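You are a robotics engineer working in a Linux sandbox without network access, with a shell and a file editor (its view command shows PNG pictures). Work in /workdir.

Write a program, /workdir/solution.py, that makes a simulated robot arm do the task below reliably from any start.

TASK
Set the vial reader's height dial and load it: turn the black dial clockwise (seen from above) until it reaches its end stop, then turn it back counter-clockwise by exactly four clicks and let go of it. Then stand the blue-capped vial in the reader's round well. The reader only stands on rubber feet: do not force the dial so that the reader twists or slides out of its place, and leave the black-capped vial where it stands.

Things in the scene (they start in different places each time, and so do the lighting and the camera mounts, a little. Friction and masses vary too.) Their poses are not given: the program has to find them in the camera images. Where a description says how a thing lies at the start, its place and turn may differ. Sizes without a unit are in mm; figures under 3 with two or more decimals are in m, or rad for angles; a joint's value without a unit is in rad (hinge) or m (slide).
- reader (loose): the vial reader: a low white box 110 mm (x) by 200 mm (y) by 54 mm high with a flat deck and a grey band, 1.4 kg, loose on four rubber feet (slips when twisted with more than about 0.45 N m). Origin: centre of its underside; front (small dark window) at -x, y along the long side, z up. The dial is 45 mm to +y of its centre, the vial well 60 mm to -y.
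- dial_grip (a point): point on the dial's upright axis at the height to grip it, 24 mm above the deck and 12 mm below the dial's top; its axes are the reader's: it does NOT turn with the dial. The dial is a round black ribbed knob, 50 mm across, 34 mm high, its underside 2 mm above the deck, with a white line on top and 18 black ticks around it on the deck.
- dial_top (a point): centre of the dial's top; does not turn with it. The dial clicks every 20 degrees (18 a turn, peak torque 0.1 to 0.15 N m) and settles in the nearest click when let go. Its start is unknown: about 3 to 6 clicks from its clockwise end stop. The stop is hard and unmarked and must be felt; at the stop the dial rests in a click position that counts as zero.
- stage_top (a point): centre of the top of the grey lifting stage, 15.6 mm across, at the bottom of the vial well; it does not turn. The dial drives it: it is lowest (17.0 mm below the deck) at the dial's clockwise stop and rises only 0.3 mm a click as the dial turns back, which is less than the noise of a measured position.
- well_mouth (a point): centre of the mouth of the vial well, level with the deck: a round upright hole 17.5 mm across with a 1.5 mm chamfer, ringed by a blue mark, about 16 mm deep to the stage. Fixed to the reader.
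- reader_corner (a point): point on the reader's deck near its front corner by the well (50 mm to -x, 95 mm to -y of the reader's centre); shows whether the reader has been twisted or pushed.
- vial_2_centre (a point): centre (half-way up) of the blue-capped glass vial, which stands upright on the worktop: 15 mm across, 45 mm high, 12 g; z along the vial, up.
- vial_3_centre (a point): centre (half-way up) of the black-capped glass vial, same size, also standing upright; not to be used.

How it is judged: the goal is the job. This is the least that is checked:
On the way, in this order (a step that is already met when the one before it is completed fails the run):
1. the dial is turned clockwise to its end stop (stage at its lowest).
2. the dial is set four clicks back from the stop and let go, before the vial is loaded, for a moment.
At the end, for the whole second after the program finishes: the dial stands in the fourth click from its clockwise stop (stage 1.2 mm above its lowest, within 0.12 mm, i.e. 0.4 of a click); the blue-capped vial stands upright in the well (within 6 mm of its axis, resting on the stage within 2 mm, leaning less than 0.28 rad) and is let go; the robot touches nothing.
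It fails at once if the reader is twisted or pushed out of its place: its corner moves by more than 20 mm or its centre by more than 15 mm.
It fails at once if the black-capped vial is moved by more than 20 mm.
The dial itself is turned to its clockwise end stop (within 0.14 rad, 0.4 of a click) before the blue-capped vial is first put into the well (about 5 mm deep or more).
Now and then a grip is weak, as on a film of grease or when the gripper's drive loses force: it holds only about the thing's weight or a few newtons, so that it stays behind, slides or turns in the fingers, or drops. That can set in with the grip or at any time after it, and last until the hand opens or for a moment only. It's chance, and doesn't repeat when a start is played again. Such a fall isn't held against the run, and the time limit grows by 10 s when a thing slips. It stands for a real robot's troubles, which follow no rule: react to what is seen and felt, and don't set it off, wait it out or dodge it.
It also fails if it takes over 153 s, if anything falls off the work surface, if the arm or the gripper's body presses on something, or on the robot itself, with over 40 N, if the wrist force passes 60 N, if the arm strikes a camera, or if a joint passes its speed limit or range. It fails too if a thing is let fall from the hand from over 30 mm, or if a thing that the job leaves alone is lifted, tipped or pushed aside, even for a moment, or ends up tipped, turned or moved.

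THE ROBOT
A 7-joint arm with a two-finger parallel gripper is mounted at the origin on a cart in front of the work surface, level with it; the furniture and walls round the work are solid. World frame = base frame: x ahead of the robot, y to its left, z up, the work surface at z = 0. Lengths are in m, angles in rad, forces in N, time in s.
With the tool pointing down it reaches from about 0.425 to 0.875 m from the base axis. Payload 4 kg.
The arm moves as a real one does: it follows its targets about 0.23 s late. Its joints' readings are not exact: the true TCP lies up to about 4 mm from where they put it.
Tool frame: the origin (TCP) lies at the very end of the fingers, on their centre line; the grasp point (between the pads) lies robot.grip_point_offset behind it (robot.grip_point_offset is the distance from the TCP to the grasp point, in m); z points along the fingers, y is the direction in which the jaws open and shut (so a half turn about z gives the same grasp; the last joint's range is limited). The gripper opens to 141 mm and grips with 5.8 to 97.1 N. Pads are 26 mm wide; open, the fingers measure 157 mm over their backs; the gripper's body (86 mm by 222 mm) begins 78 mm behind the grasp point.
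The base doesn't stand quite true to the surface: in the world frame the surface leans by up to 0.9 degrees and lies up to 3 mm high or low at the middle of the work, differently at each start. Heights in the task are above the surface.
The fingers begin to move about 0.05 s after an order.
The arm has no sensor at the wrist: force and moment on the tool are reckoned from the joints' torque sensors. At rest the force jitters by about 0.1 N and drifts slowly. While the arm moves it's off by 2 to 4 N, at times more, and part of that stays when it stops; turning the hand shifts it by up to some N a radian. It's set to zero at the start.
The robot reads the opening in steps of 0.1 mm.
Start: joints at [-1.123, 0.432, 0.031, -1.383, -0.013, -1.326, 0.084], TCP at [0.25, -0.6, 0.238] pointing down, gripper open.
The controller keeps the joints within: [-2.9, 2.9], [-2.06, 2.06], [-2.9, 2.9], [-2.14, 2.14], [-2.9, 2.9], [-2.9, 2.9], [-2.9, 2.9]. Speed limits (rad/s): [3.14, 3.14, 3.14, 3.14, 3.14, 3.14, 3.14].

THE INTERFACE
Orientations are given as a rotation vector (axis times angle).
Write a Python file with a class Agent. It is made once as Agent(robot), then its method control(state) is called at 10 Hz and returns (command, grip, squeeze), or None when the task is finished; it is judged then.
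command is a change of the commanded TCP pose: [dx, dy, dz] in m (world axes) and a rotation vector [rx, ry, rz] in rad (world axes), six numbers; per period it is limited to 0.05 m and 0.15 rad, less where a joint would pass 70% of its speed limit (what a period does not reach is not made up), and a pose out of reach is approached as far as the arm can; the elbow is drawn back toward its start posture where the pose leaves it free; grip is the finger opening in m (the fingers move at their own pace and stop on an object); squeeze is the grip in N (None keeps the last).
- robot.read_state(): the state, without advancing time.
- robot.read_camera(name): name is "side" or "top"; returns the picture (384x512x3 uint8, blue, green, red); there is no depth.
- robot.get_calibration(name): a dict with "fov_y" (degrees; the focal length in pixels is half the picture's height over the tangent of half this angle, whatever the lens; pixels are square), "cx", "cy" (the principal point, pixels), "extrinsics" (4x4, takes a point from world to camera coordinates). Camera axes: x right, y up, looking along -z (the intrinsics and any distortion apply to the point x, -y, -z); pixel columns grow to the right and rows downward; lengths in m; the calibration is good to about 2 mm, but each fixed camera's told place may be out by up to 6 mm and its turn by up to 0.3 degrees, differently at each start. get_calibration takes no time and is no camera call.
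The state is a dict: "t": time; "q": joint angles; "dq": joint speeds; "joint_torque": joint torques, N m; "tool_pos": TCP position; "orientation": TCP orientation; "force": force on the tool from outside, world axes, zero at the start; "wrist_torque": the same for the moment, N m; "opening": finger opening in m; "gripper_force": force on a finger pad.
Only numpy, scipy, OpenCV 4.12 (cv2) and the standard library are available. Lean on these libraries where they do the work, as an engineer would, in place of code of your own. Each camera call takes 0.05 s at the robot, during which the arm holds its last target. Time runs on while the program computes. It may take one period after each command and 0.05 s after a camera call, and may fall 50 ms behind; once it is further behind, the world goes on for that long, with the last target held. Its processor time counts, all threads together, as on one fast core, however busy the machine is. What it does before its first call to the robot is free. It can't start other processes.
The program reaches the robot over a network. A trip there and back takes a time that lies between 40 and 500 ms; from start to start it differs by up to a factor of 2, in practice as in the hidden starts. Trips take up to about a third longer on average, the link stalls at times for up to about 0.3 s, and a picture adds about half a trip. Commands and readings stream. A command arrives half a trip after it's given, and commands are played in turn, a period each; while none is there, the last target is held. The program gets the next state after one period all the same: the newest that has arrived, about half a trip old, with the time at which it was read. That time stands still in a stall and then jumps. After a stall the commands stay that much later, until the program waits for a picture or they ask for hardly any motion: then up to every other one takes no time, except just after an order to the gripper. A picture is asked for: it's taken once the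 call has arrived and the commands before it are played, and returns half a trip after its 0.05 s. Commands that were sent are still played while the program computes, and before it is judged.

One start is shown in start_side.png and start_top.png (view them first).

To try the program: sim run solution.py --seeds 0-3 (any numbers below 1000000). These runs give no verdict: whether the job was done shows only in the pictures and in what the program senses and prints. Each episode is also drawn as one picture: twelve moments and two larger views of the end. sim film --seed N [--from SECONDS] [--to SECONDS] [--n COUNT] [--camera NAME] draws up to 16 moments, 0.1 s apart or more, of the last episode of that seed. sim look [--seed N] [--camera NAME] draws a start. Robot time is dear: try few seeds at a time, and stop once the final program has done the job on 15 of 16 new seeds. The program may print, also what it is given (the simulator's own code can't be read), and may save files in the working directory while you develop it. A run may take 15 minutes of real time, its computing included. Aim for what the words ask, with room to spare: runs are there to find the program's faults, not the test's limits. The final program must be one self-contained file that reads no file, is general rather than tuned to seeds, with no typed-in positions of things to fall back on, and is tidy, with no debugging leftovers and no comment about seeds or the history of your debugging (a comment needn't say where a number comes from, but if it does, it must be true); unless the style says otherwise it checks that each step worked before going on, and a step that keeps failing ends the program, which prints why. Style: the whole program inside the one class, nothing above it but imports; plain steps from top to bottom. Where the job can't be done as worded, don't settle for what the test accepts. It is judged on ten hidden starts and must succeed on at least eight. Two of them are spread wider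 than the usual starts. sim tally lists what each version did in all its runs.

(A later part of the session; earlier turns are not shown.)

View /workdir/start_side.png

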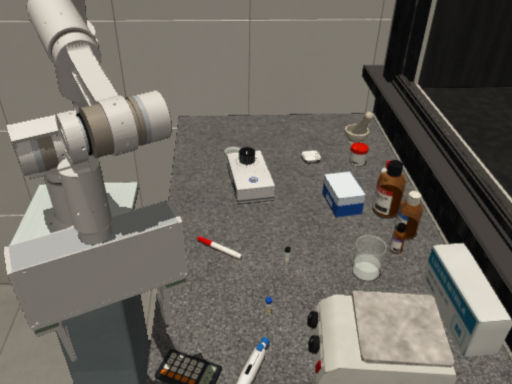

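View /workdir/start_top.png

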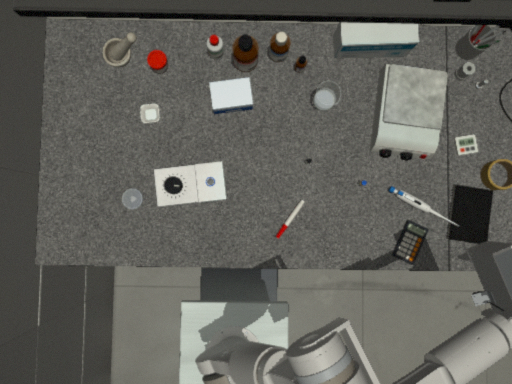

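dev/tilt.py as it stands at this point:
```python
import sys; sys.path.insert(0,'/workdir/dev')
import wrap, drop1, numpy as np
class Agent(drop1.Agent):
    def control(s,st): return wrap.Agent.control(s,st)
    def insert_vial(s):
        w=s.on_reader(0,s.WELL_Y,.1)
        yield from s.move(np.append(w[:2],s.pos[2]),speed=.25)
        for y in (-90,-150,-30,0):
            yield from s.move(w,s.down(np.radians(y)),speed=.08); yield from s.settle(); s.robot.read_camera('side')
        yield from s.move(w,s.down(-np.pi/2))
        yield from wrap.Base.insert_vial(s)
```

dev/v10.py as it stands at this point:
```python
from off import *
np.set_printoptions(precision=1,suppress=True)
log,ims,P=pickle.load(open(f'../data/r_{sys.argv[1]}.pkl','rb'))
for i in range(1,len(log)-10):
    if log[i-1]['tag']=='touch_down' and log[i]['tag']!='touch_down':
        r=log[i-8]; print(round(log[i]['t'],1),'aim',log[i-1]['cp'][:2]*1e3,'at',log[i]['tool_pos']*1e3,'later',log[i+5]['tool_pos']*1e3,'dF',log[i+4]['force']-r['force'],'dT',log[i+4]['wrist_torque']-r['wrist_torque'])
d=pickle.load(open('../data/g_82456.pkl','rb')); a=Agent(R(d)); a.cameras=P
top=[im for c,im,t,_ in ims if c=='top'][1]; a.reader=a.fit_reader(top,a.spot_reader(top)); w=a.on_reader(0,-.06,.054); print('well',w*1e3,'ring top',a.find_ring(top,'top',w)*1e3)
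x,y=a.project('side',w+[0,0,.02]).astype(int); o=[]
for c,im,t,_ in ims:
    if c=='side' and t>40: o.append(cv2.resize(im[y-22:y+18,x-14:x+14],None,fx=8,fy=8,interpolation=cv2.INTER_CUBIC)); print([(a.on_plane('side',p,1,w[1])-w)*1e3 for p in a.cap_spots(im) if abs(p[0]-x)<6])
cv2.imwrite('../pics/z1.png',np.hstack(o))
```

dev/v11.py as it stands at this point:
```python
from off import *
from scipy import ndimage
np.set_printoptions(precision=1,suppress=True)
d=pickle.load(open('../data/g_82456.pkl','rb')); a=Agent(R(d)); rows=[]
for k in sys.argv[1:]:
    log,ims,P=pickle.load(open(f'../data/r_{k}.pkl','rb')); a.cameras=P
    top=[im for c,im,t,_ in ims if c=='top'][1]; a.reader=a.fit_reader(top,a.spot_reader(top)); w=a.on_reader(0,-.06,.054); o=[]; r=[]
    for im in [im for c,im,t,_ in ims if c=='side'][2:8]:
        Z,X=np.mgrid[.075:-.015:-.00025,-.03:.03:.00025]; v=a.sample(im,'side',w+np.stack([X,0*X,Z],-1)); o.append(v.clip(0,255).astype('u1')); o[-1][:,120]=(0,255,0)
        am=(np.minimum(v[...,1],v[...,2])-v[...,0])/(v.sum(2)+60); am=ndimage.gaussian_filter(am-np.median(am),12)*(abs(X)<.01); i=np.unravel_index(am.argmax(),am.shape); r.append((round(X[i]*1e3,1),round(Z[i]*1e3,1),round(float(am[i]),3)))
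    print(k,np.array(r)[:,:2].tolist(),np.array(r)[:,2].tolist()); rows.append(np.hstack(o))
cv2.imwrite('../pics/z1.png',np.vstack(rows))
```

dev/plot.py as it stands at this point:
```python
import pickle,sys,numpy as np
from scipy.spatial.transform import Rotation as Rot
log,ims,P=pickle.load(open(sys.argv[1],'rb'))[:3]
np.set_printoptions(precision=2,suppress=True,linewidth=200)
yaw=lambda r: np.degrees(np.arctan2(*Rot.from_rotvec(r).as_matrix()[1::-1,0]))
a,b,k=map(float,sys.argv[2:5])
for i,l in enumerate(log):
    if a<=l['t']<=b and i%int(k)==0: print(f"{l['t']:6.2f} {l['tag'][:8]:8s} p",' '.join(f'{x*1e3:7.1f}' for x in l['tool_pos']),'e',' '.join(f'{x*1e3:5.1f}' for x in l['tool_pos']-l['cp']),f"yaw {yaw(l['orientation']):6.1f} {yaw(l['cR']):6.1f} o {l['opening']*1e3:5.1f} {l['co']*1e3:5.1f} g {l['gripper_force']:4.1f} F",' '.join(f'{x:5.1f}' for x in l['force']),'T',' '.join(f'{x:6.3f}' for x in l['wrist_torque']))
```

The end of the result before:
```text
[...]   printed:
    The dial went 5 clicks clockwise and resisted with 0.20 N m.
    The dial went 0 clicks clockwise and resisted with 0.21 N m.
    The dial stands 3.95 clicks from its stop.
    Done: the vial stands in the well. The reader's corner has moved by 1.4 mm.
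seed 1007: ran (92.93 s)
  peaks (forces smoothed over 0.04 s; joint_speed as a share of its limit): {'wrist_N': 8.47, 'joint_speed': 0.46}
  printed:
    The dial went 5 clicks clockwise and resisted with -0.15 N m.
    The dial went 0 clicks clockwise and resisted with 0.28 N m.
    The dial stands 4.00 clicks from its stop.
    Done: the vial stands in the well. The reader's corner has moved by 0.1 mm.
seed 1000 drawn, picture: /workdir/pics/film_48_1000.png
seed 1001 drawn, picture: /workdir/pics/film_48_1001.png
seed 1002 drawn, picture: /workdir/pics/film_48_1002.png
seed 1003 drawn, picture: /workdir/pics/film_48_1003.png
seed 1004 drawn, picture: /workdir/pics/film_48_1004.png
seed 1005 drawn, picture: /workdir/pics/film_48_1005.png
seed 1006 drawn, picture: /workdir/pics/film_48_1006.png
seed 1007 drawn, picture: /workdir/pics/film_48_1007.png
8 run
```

```bash
cd /workdir; sim run dev/tilt.py --seeds 1005 | tee /tmp/o; k=$(grep -o "key [0-9]*" /tmp/o | cut -d' ' -f2); cd dev; python3 v10.py $k; python3 v11.py $k
```

View /workdir/pics/z1.png

```text
seed 1005: ran (78.39 s, 0.05 s of it while the program computed)
  peaks (forces smoothed over 0.04 s; joint_speed as a share of its limit): {'wrist_N': 7.16, 'joint_speed': 0.42}
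  printed:
    0.0 fit_reader [0.5995 0.1389 0.0646]
    14.0 feel_dial [0.5966 0.1922 0.068 ]
    23.5 feel_dial [0.5999 0.1922 0.068 ]
    23.5 centre_on_dial [0.6028 0.1473 0.0646]
    26.2 fit_reader [0.6028 0.1473 0.065 ]
    26.2 find_vial (array([ 0.5848, -0.2407, -0.    ]), None)
    26.2 crowded False
    36.8 grip (True, 0.014518000000000001, 10.0)
    41.9 grip (True, 0.014518000000000001, 10.0)
    43.0 pick_vial True
    63.8 held_vial_height 0.01858139713784432
    68.6 touch_down False
    70.7 touch_down False
    70.7 held_vial_height -0.017645878499849693
    70.7 insert_vial None
    75.1 fit_reader [0.6029 0.1473 0.0653]
    75.1 find_vial (array([0.6073, 0.0874, 0.0382]), None)
    key 3226
seed 1005 drawn, picture: /workdir/pics/film_49_1005.png
1 run
70.7 aim [606.7  87.4] at [606.7  87.4  64. ] later [606.7  87.4  63.3] dF [-0.2 -0.2 -1.1] dT [ 0.2 -0.2 -0. ]
well [606.7  87.4  54. ] ring top [606.7  88.4  54. ]
[array([ 0.8,  0. , 61.7])]
[]
[]
[]
[array([ 1. ,  0. , 59.6])]
[array([ 0.4, -0. , 23.4])]
[array([ 0.6,  0. , 24.6])]
3226 [[0.0, 27.2], [0.3, 26.7], [0.3, 28.0], [-0.5, 27.5], [0.3, 26.2], [-0.2, -1.5]] [0.048, 0.043, 0.047, 0.051, 0.046, 0.013]
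```

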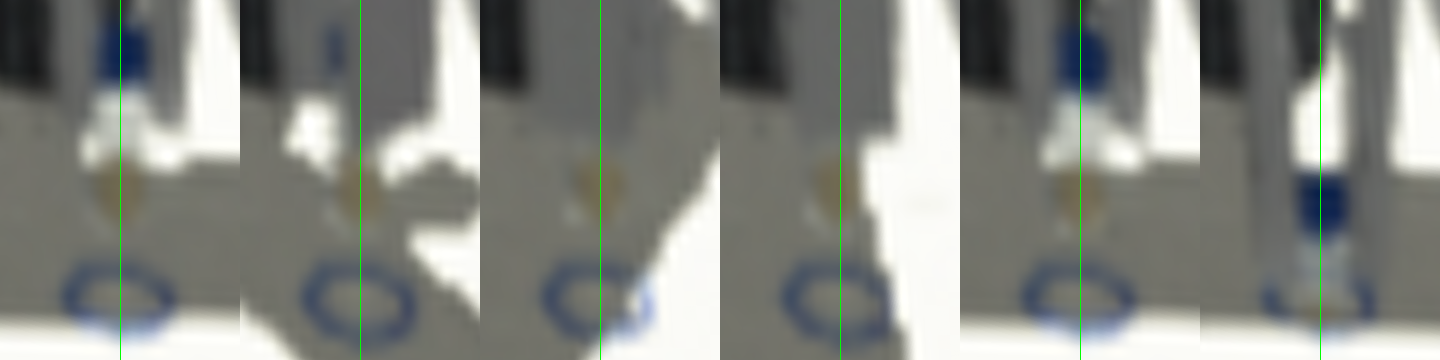

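```bash
cd /workdir; sim run dev/wrap.py --seeds 1005 | tail -22; cd dev; python3 v10.py 3226; cd ..; python3 dev/plot.py data/r_3226.pkl 77 86 2 | cut -c1-150
```

```text
    The dial went 0 clicks clockwise and resisted with 0.22 N m.
    52.5 grip (True, 0.049742, 12.0)
    58.5 release_dial (-0.107, 'peak', 0.14, 'dev', array([0.3, 0.2, 0.8]))
    60.9 fit_reader [0.6029 0.1474 0.0639]
    60.9 read_dial 4.00  turn_dial=4 dial_line=260
    The dial stands 4.00 clicks from its stop.
    60.9 find_vial (array([ 0.5848, -0.2407, -0.    ]), None)
    60.9 crowded False
    71.2 grip (True, 0.014518000000000001, 10.3)
    76.7 grip (True, 0.014518000000000001, 10.0)
    77.8 pick_vial True
    81.7 held_vial_height 0.017609270986177677
    86.4 touch_down False
    88.4 touch_down False
    88.4 held_vial_height -0.01705111028817788
    88.4 insert_vial None
    92.8 fit_reader [0.6029 0.1474 0.064 ]
    92.8 find_vial (array([0.6076, 0.0872, 0.0382]), None)
    Done: the vial stands in the well. The reader's corner has moved by 0.1 mm.
    key 3226
seed 1005 drawn, picture: /workdir/pics/film_50_1005.png
1 run
88.4 aim [606.7  87.5] at [606.7  87.5  65. ] later [606.7  87.5  64.6] dF [-0.2 -0.6 -1.3] dT [ 0.3 -0.2  0.1]
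well [606.7  87.5  54. ] ring top [606.7  88.5  54. ]
[]
[array([ 0.8, -0. , 58.6])]
[array([ 0.5, -0. , 24. ])]
[array([ 0.8, -0. , 24.3])]
 77.09 pick_via p   584.9  -240.7    21.0 e   0.0   0.0 -44.9 yaw  -90.0  -90.0 o  14.5   5.0 g 10.0 F  -1.4   0.6  -1.4 T -0.029 -0.472 -0.191
 77.28 pick_via p   584.9  -240.7    21.0 e   0.0   0.0 -72.7 yaw  -90.0  -90.0 o  14.2   5.0 g 28.2 F  -1.3   0.7  -1.5 T -0.019 -0.489 -0.204
 77.47 pick_via p   585.3  -241.0    22.2 e   0.5  -0.2 -93.7 yaw  -90.0  -90.0 o  14.0   5.0 g 28.0 F  -1.7  -0.4  -2.2 T  0.262 -0.646 -0.121
 77.67 pick_via p   583.2  -240.3    30.7 e  -1.6   0.4 -94.3 yaw  -90.0  -90.0 o  14.0   5.0 g 28.0 F  -0.4   2.0  -2.0 T -0.395 -0.161 -0.217
 77.88 insert_v p   583.9  -240.4    54.0 e  -3.9  -8.6 -71.0 yaw  -90.0  -90.0 o  14.0   5.0 g 28.0 F   1.3   1.0  -2.7 T -0.005  0.147  0.039
 78.09 insert_v p   585.0  -240.7    81.5 e -10.4 -33.4 -43.5 yaw  -90.0  -90.0 o  14.0   5.0 g 28.0 F   0.8   1.3  -1.6 T -0.158  0.088 -0.042
 78.23 insert_v p   585.2  -240.8    99.0 e -19.4 -70.1 -26.0 yaw  -90.0  -90.0 o  14.0   5.0 g 28.0 F  -0.6   0.2  -1.9 T  0.148 -0.318 -0.072
 78.49 insert_v p   585.1  -240.6   119.3 e -27.7 -114.7  -5.7 yaw  -90.0  -90.0 o  14.0   5.0 g 28.0 F  -1.4   1.2  -1.4 T -0.201 -0.458 -0.257
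 78.59 insert_v p   585.3  -239.3   122.2 e -32.6 -162.5  -2.8 yaw  -90.1  -90.0 o  14.0   5.0 g 28.0 F  -0.7   1.0  -1.4 T -0.149 -0.274 -0.165
 78.87 insert_v p   591.9  -224.4   125.8 e -27.3 -196.7   0.8 yaw  -90.4  -90.0 o  14.0   5.0 g 28.0 F  -0.3   0.2  -0.5 T -0.228 -0.072 -0.097
 79.09 insert_v p   602.4  -187.2   125.8 e -14.5 -204.5   0.8 yaw  -89.9  -90.0 o  14.0   5.0 g 28.0 F  -0.5   0.2  -0.6 T -0.028 -0.116 -0.050
 79.26 insert_v p   608.2  -155.7   125.4 e  -4.5 -209.6   0.4 yaw  -89.7  -90.0 o  14.0   5.0 g 28.0 F  -1.2   0.5  -1.1 T -0.055 -0.384 -0.170
 79.48 insert_v p   615.5  -107.6   125.4 e   7.0 -186.1   0.4 yaw  -89.8  -90.0 o  14.0   5.0 g 28.0 F   0.4   1.5  -0.9 T -0.410  0.023 -0.145
 79.65 insert_v p   618.9   -66.9   125.4 e  12.1 -154.4   0.4 yaw  -89.7  -90.0 o  14.0   5.0 g 28.0 F   0.1  -0.5  -0.1 T  0.077  0.060  0.050
 79.83 insert_v p   619.7   -24.2   125.4 e  13.0 -111.7   7.4 yaw  -89.6  -90.0 o  14.0   5.0 g 28.0 F  -0.9  -0.3  -0.3 T  0.146 -0.285 -0.067
 80.08 insert_v p   616.1    31.2   125.4 e   9.4 -56.3  20.4 yaw  -89.6  -90.0 o  14.0   5.0 g 28.0 F   1.0   0.5   0.1 T  0.003  0.313  0.077
 80.29 insert_v p   611.5    63.9   125.3 e   4.8 -23.6  27.3 yaw  -89.7  -90.0 o  14.0   5.0 g 28.0 F   0.2  -0.8  -1.6 T  0.591 -0.037  0.178
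 80.47 insert_v p   608.6    79.1   125.1 e   1.8  -8.4  27.1 yaw  -89.9  -90.0 o  14.0   5.0 g 28.0 F   0.4  -0.1  -0.5 T  0.235  0.161  0.132
 80.69 insert_v p   607.5    85.5   123.4 e   0.8  -2.0  25.4 yaw  -90.0  -90.0 o  14.0   5.0 g 28.0 F  -0.3  -0.1  -0.8 T  0.170 -0.083  0.008
 80.86 insert_v p   607.5    87.0   117.0 e   0.8  -0.5  19.0 yaw  -90.0  -90.0 o  14.0   5.0 g 28.0 F  -0.1   1.5  -0.4 T -0.332 -0.022 -0.152
 81.08 insert_v p   606.9    88.1   104.0 e   0.1   0.6   6.0 yaw  -89.9  -90.0 o  14.0   5.0 g 28.0 F  -0.6   1.4   0.7 T -0.430  0.006 -0.173
 81.27 insert_v p   606.8    87.6    99.6 e   0.1   0.1   1.6 yaw  -90.0  -90.0 o  14.0   5.0 g 28.0 F  -0.2   1.8   1.1 T -0.638  0.142 -0.211
 81.49 insert_v p   606.8    87.5    98.4 e   0.1   0.0   0.4 yaw  -90.0  -90.0 o  14.0   5.0 g 28.0 F   0.9   1.4   0.5 T -0.456  0.364 -0.041
 81.69 insert_v p   606.8    87.5    98.1 e   0.1   0.0   0.8 yaw  -90.0  -90.0 o  14.0   5.0 g 28.0 F   1.1   1.4   0.7 T -0.460  0.430 -0.013
 82.77 insert_v p   606.5    87.4    97.9 e  -0.2  -0.1   4.5 yaw  -90.0  -90.0 o  14.0   5.0 g 28.0 F   1.1   1.4   0.7 T -0.463  0.403 -0.019
 82.97 insert_v p   606.5    87.4    97.9 e  -0.2  -0.1   9.9 yaw  -90.0  -90.0 o  14.0   5.0 g 28.0 F   1.0   1.5   0.8 T -0.491  0.413 -0.046
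 83.15 insert_v p   606.5    87.4    97.9 e  -0.2  -0.1  13.9 yaw  -90.0  -90.0 o  14.0   5.0 g 28.0 F   1.1   1.5   0.8 T -0.492  0.426 -0.039
 83.38 touch_do p   607.0    87.5    97.3 e   0.2  -0.0  14.3 yaw  -90.0  -90.0 o  14.0   5.0 g 28.0 F   1.0   1.4   1.0 T -0.484  0.467 -0.014
 83.58 touch_do p   607.4    87.7    94.1 e   0.7   0.2  11.9 yaw  -90.0  -90.0 o  14.0   5.0 g 28.0 F   0.3   1.0   0.6 T -0.330  0.226 -0.048
 83.76 touch_do p   607.0    87.6    90.6 e   0.3   0.1   9.2 yaw  -90.0  -90.0 o  14.0   5.0 g 28.0 F  -0.8   1.9   0.3 T -0.537 -0.110 -0.267
 83.97 touch_do p   606.8    87.5    86.2 e   0.1   0.0   5.6 yaw  -90.0  -90.0 o  14.0   5.0 g 28.0 F  -1.1   2.6  -0.0 T -0.739 -0.205 -0.369
 84.17 touch_do p   606.8    87.5    83.9 e   0.1  -0.0   4.2 yaw  -90.0  -90.0 o  14.0   5.0 g 28.0 F  -0.9   1.7  -0.4 T -0.437 -0.195 -0.251
 84.38 touch_do p   606.8    87.5    82.7 e   0.1  -0.0   3.7 yaw  -90.0  -90.0 o  14.0   5.0 g 28.0 F  -1.3   1.8  -0.3 T -0.507 -0.301 -0.311
 84.58 touch_do p   606.8    87.5    81.9 e   0.1  -0.0   3.7 yaw  -90.0  -90.0 o  14.0   5.0 g 28.0 F  -1.0   1.4  -0.0 T -0.375 -0.233 -0.246
 84.78 touch_do p   606.8    87.5    81.0 e   0.0  -0.0   3.6 yaw  -90.0  -90.0 o  14.0   5.0 g 28.0 F  -1.3   0.3  -0.5 T -0.028 -0.338 -0.160
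 84.97 touch_do p   606.8    87.5    80.2 e   0.0  -0.0   3.6 yaw  -90.0  -90.0 o  14.0   5.0 g 28.0 F  -1.0   0.4  -0.5 T -0.073 -0.247 -0.129
 85.16 touch_do p   606.8    87.5    79.5 e   0.0  -0.0   3.7 yaw  -90.0  -90.0 o  14.0   5.0 g 28.0 F  -1.3   0.2  -0.1 T -0.047 -0.284 -0.169
 85.38 touch_do p   606.8    87.5    78.6 e   0.0  -0.0   3.6 yaw  -90.0  -90.0 o  14.0   5.0 g 28.0 F  -0.7   1.2  -0.7 T -0.214 -0.231 -0.175
 85.58 touch_do p   606.7    87.5    77.8 e   0.0  -0.0   3.4 yaw  -90.0  -90.0 o  14.0   5.0 g 28.0 F  -1.3   0.9  -0.3 T -0.238 -0.312 -0.236
 85.77 touch_do p   606.7    87.5    77.0 e   0.0  -0.0   2.7 yaw  -90.0  -90.0 o  14.0   5.0 g 28.0 F  -0.9   0.9  -0.4 T -0.217 -0.212 -0.172
 85.98 touch_do p   606.7    87.5    76.2 e   0.0  -0.0   1.8 yaw  -90.0  -90.0 o  14.0   5.0 g 28.0 F  -0.7   0.6  -0.6 T -0.096 -0.178 -0.102
```

```bash
cd /workdir; sim run solution.py --seeds 1008-1015; python3 - <<'E'
import cv2,glob,numpy as np,re
o=[]
for s in range(1000,1016):
    f=sorted(glob.glob(f'/workdir/pics/film_*_{s}.png'),key=lambda f:int(re.findall(r'film_(\d+)',f)[0]))[0]
    im=cv2.imread(f); t=im[675+130:675+290,130:480]; sd=im[675+130:675+290,600+260:600+410]
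    o.append(cv2.putText(np.hstack([t,sd]),str(s),(3,14),0,.5,(0,255,255)))
cv2.imwrite('/workdir/pics/z1.png',cv2.resize(np.vstack([np.hstack(o[i:i+2]) for i in range(0,16,2)]),None,fx=1.5,fy=1.5,interpolation=cv2.INTER_CUBIC))
E
```

View /workdir/pics/z1.png

```text
seed 1008: ran (85.58 s)
  peaks (forces smoothed over 0.04 s; joint_speed as a share of its limit): {'wrist_N': 10.64, 'joint_speed': 0.48}
  printed:
    The dial went 6 clicks clockwise and resisted with 0.26 N m.
    The dial went 0 clicks clockwise and resisted with 0.19 N m.
    The dial stands 3.80 clicks from its stop.
    Done: the vial stands in the well. The reader's corner has moved by 0.4 mm.
seed 1009: ran (85.03 s, 0.05 s of it while the program computed)
  peaks (forces smoothed over 0.04 s; joint_speed as a share of its limit): {'wrist_N': 9.72, 'joint_speed': 0.46}
  printed:
    The dial went 5 clicks clockwise and resisted with 0.11 N m.
    The dial went 0 clicks clockwise and resisted with 0.35 N m.
    The dial stands 3.95 clicks from its stop.
    Done: the vial stands in the well. The reader's corner has moved by 0.7 mm.
seed 1010: ran (89.53 s)
  peaks (forces smoothed over 0.04 s; joint_speed as a share of its limit): {'wrist_N': 9.34, 'joint_speed': 0.48}
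  printed:
    The dial went 5 clicks clockwise and resisted with 0.05 N m.
    The dial went 0 clicks clockwise and resisted with 0.24 N m.
    The dial stands 3.80 clicks from its stop.
    Done: the vial stands in the well. The reader's corner has moved by 0.3 mm.
seed 1011: ran (119.95 s, 0.05 s of it while the program computed)
  peaks (forces smoothed over 0.04 s; joint_speed as a share of its limit): {'wrist_N': 12.06, 'joint_speed': 0.46}
  printed:
    The dial went 3 clicks clockwise and resisted with 0.22 N m.
    The dial went 0 clicks clockwise and resisted with 0.09 N m.
    The dial went 0 clicks clockwise and resisted with 0.12 N m.
    The dial stands 4.05 clicks from its stop.
    The vial is not in the well yet: it stands at [ 0.416 -0.184 -0.   ]
    Done: the vial stands in the well. The reader's corner has moved by 0.0 mm.
seed 1012: ran (91.37 s, 0.05 s of it while the program computed)
  peaks (forces smoothed over 0.04 s; joint_speed as a share of its limit): {'wrist_N': 17.94, 'joint_speed': 0.48}
  printed:
    The dial went 5 clicks clockwise and resisted with 0.20 N m.
    The dial went 0 clicks clockwise and resisted with 0.31 N m.
    The dial stands 4.00 clicks from its stop.
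    Done: the vial stands in the well. The reader's corner has moved by 0.1 mm.
seed 1013: ran (96.17 s)
  peaks (forces smoothed over 0.04 s; joint_speed as a share of its limit): {'wrist_N': 8.41, 'joint_speed': 0.46}
  printed:
    The dial went 5 clicks clockwise and resisted with 0.17 N m.
    The dial went 0 clicks clockwise and resisted with 0.17 N m.
    The dial stands 4.05 clicks from its stop.
    Done: the vial stands in the well. The reader's corner has moved by 0.1 mm.
seed 1014: ran (89.1 s)
  peaks (forces smoothed over 0.04 s; joint_speed as a share of its limit): {'wrist_N': 8.18, 'joint_speed': 0.46}
  printed:
    The dial went 5 clicks clockwise and resisted with 0.01 N m.
    The dial went 0 clicks clockwise and resisted with 0.29 N m.
    The dial stands 4.05 clicks from its stop.
    Done: the vial stands in the well. The reader's corner has moved by 0.1 mm.
seed 1015: ran (88.4 s)
  peaks (forces smoothed over 0.04 s; joint_speed as a share of its limit): {'wrist_N': 7.77, 'joint_speed': 0.46}
  printed:
    The dial went 3 clicks clockwise and resisted with 0.13 N m.
    The dial went 0 clicks clockwise and resisted with 0.15 N m.
    The dial stands 4.05 clicks from its stop.
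    Done: the vial stands in the well. The reader's corner has moved by 0.0 mm.
seed 1008 drawn, picture: /workdir/pics/film_58_1008.png
seed 1009 drawn, picture: /workdir/pics/film_58_1009.png
seed 1010 drawn, picture: /workdir/pics/film_58_1010.png
seed 1011 drawn, picture: /workdir/pics/film_58_1011.png
seed 1012 drawn, picture: /workdir/pics/film_58_1012.png
seed 1013 drawn, picture: /workdir/pics/film_58_1013.png
seed 1014 drawn, picture: /workdir/pics/film_58_1014.png
seed 1015 drawn, picture: /workdir/pics/film_58_1015.png
8 run
```

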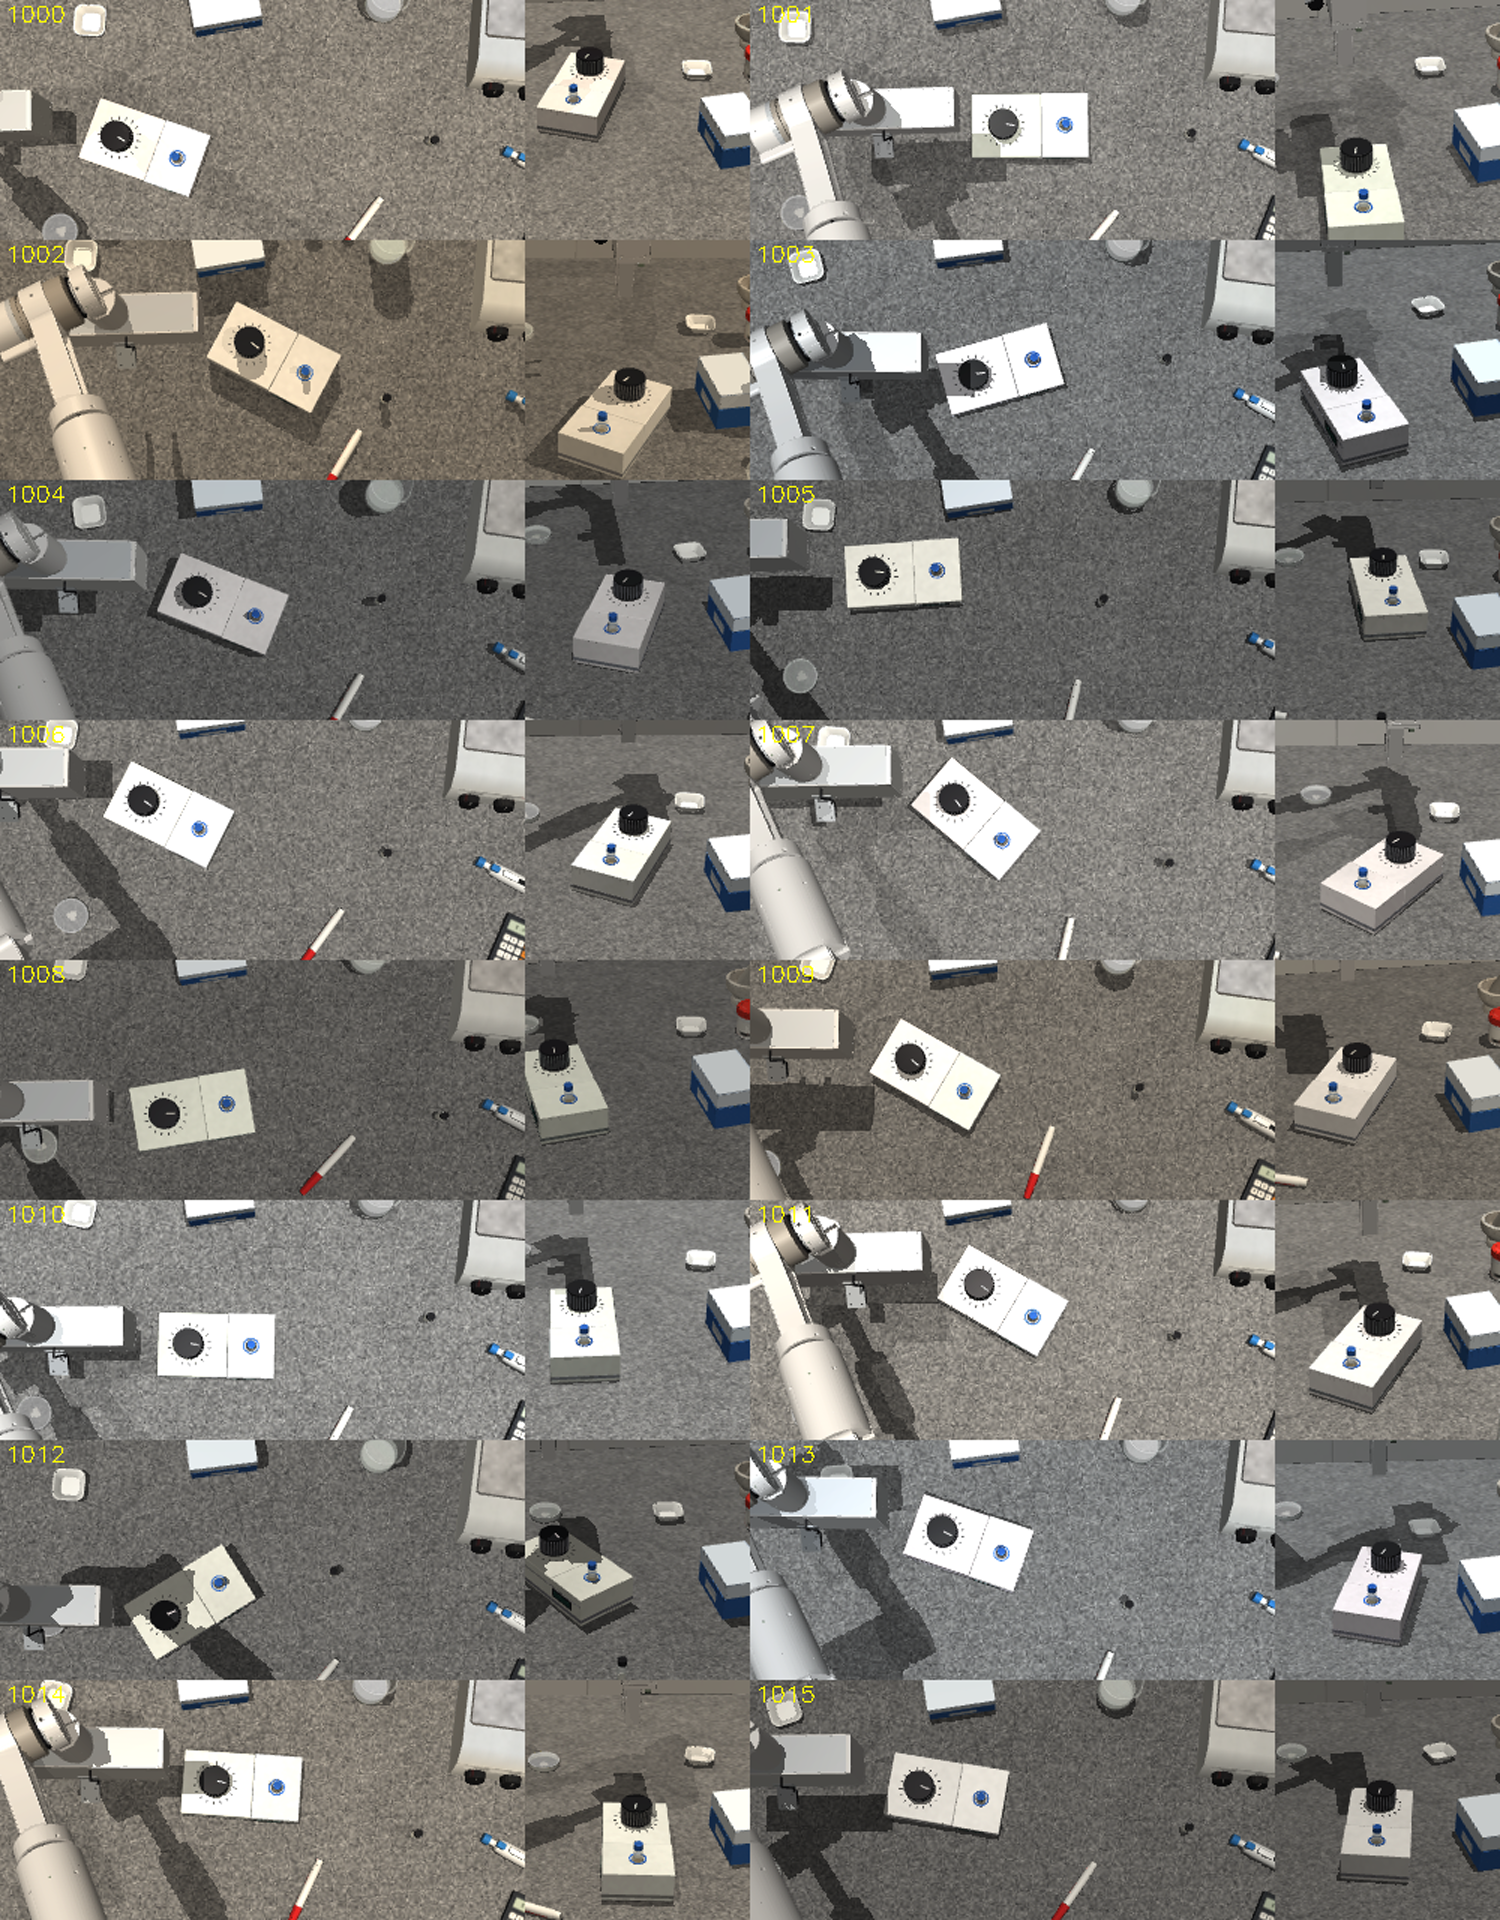

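```bash
cd /workdir; for s in $(seq 1000 1015); do f=$(sim look --seed $s --camera top | sed 's/picture: //'); mv $f data/look/top_$s.png; done; python3 - <<'E'
import cv2,glob,numpy as np,re
o=[]
for s in range(1000,1016):
    f=sorted(glob.glob(f'/workdir/pics/film_*_{s}.png'),key=lambda f:int(re.findall(r'film_(\d+)',f)[0]))[0]
    e=cv2.resize(cv2.imread(f)[675:1125,:600],(512,384),interpolation=cv2.INTER_AREA).mean(2).astype('f4'); b=cv2.imread(f'/workdir/data/look/top_{s}.png').mean(2).astype('f4')
    sl=np.s_[110:250,250:440]; e,b=e[sl],b[sl]
    _,W=cv2.findTransformECC(b,e,np.eye(2,3,dtype='f4'),cv2.MOTION_AFFINE); e=cv2.warpAffine(e,W,b.shape[::-1],flags=cv2.INTER_LINEAR|cv2.WARP_INVERSE_MAP,borderMode=1)
    e*=np.median(b)/np.median(e); o.append(cv2.putText(cv2.resize(np.dstack([e,e,b]).clip(0,255).astype('u1'),None,fx=2,fy=2,interpolation=cv2.INTER_CUBIC),str(s),(3,14),0,.5,(0,255,255)))
cv2.imwrite('/workdir/pics/z1.png',np.vstack([np.hstack(o[i:i+4]) for i in range(0,16,4)]))
E
sim film --seed 1011 --from 78 --to 96 --n 12; sim film --seed 1012 --from 66 --to 88 --n 12; sim tally; rm -rf __pycache__
```

View /workdir/pics/z1.png

```text
picture: /workdir/pics/part_1_1011.png
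picture: /workdir/pics/part_2_1012.png
versions 1-4: 8 runs
version 5, dev/wrap.py: 4 runs, on seeds 1-4; peak wrist force 10 N, highest fall 1 mm, largest shift of a thing to be left alone 2 mm
version 6, dev/wrap.py: 4 runs, on seeds 7,14,20,38; peak wrist force 17 N, highest fall 0 mm, largest shift of a thing to be left alone 0 mm
version 7, dev/drop0.py: 4 runs, on seeds 2,4,14,20; peak wrist force 4 N, highest fall 71 mm, largest shift of a thing to be left alone 0 mm
version 8, dev/drop1.py: 2 runs, on seeds 2,14; peak wrist force 27 N, highest fall 52 mm, largest shift of a thing to be left alone 0 mm
version 9, dev/drop2.py: 1 runs, on seeds 73; peak wrist force 15 N, highest fall 0 mm, largest shift of a thing to be left alone 2 mm
version 10, dev/drop1.py: 2 runs, on seeds 14,20; peak wrist force 23 N, highest fall 61 mm, largest shift of a thing to be left alone 0 mm
version 11, dev/drop3.py: 2 runs, on seeds 3,5; peak wrist force 32 N, highest fall 10 mm, largest shift of a thing to be left alone 0 mm
version 12, dev/miss.py: 3 runs, on seeds 3,5,14; peak wrist force 28 N, highest fall 0 mm, largest shift of a thing to be left alone 0 mm
version 13, dev/miss.py: 4 runs, on seeds 2-3,5,14; peak wrist force 21 N, highest fall 6 mm, largest shift of a thing to be left alone 0 mm
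version 14, dev/tilt.py: 7 runs, on seeds 3,5,7,1005; peak wrist force 22 N, highest fall 0 mm, largest shift of a thing to be left alone 0 mm
version 15, solution.py as it stands: 16 runs, on seeds 1000-1015; peak wrist force 18 N, highest fall 1 mm, largest shift of a thing to be left alone 3 mm
version 16, dev/wrap.py: 1 runs, on seeds 1005; peak wrist force 10 N, highest fall 0 mm, largest shift of a thing to be left alone 0 mm
```

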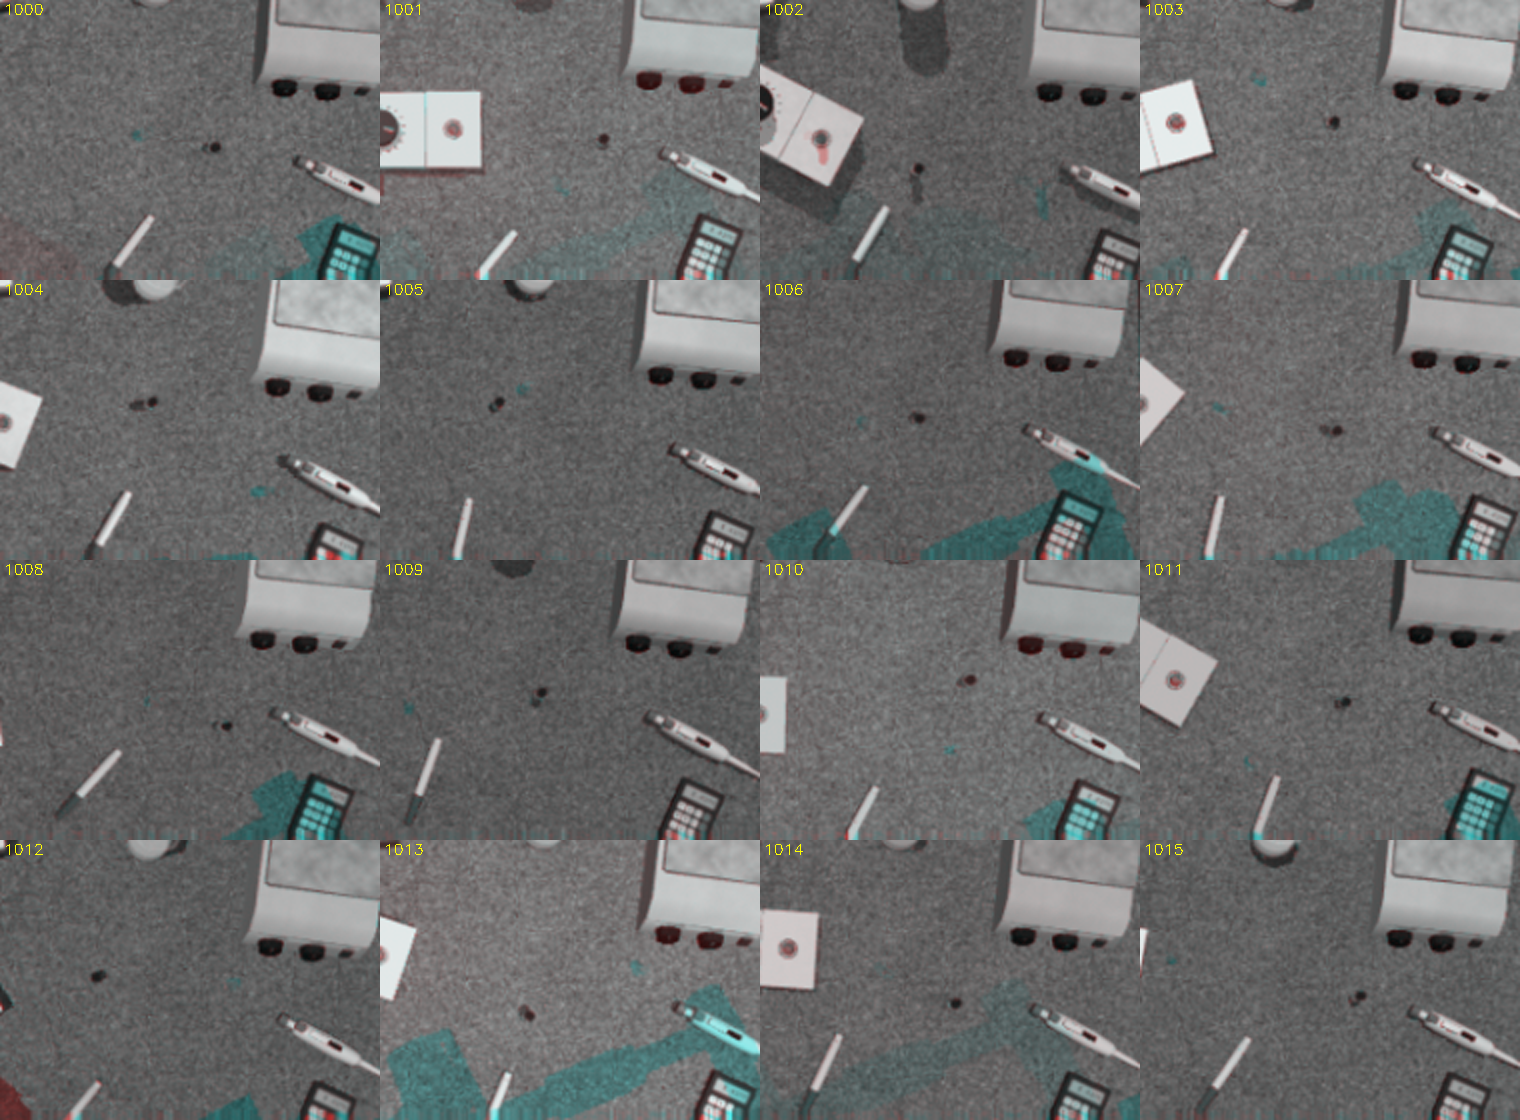

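View /workdir/pics/part_1_1011.png

```bash
cd /workdir && sim tally | tail -20; wc -l solution.py; python3 -m py_compile solution.py && echo ok
```

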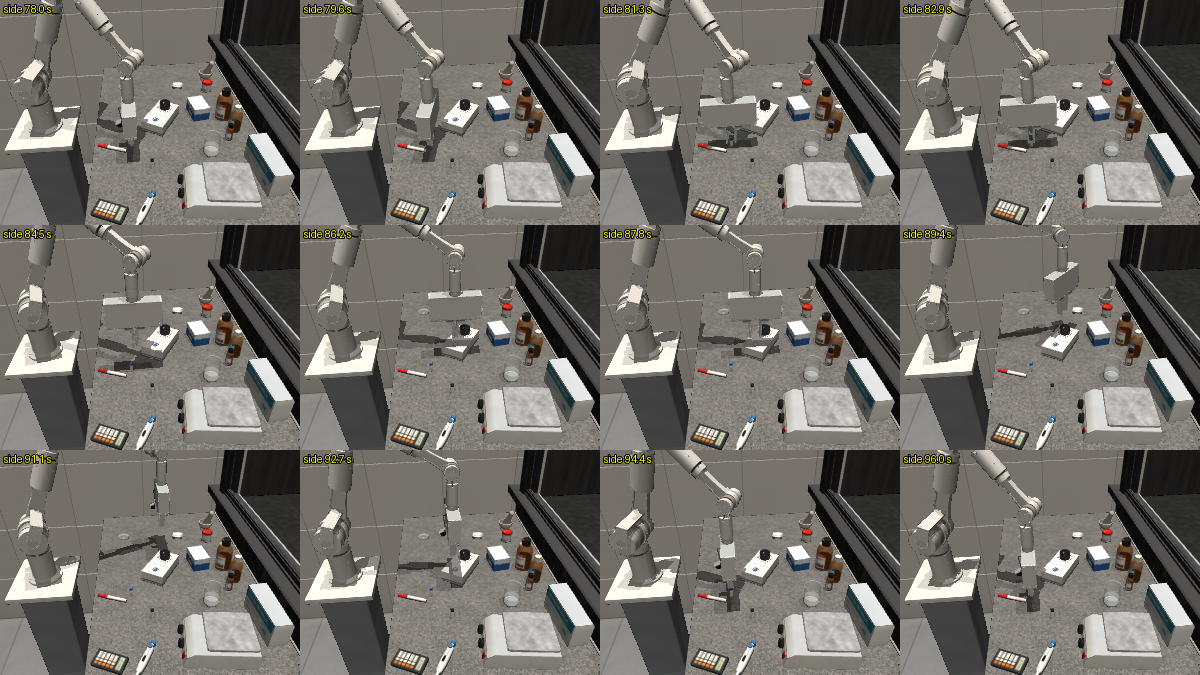

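```text
versions 1-4: 8 runs
version 5, dev/wrap.py: 4 runs, on seeds 1-4; peak wrist force 10 N, highest fall 1 mm, largest shift of a thing to be left alone 2 mm
version 6, dev/wrap.py: 4 runs, on seeds 7,14,20,38; peak wrist force 17 N, highest fall 0 mm, largest shift of a thing to be left alone 0 mm
version 7, dev/drop0.py: 4 runs, on seeds 2,4,14,20; peak wrist force 4 N, highest fall 71 mm, largest shift of a thing to be left alone 0 mm
version 8, dev/drop1.py: 2 runs, on seeds 2,14; peak wrist force 27 N, highest fall 52 mm, largest shift of a thing to be left alone 0 mm
version 9, dev/drop2.py: 1 runs, on seeds 73; peak wrist force 15 N, highest fall 0 mm, largest shift of a thing to be left alone 2 mm
version 10, dev/drop1.py: 2 runs, on seeds 14,20; peak wrist force 23 N, highest fall 61 mm, largest shift of a thing to be left alone 0 mm
version 11, dev/drop3.py: 2 runs, on seeds 3,5; peak wrist force 32 N, highest fall 10 mm, largest shift of a thing to be left alone 0 mm
version 12, dev/miss.py: 3 runs, on seeds 3,5,14; peak wrist force 28 N, highest fall 0 mm, largest shift of a thing to be left alone 0 mm
version 13, dev/miss.py: 4 runs, on seeds 2-3,5,14; peak wrist force 21 N, highest fall 6 mm, largest shift of a thing to be left alone 0 mm
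version 14, dev/tilt.py: 7 runs, on seeds 3,5,7,1005; peak wrist force 22 N, highest fall 0 mm, largest shift of a thing to be left alone 0 mm
version 15, solution.py as it stands: 16 runs, on seeds 1000-1015; peak wrist force 18 N, highest fall 1 mm, largest shift of a thing to be left alone 3 mm
version 16, dev/wrap.py: 1 runs, on seeds 1005; peak wrist force 10 N, highest fall 0 mm, largest shift of a thing to be left alone 0 mm
626 solution.py
ok
```

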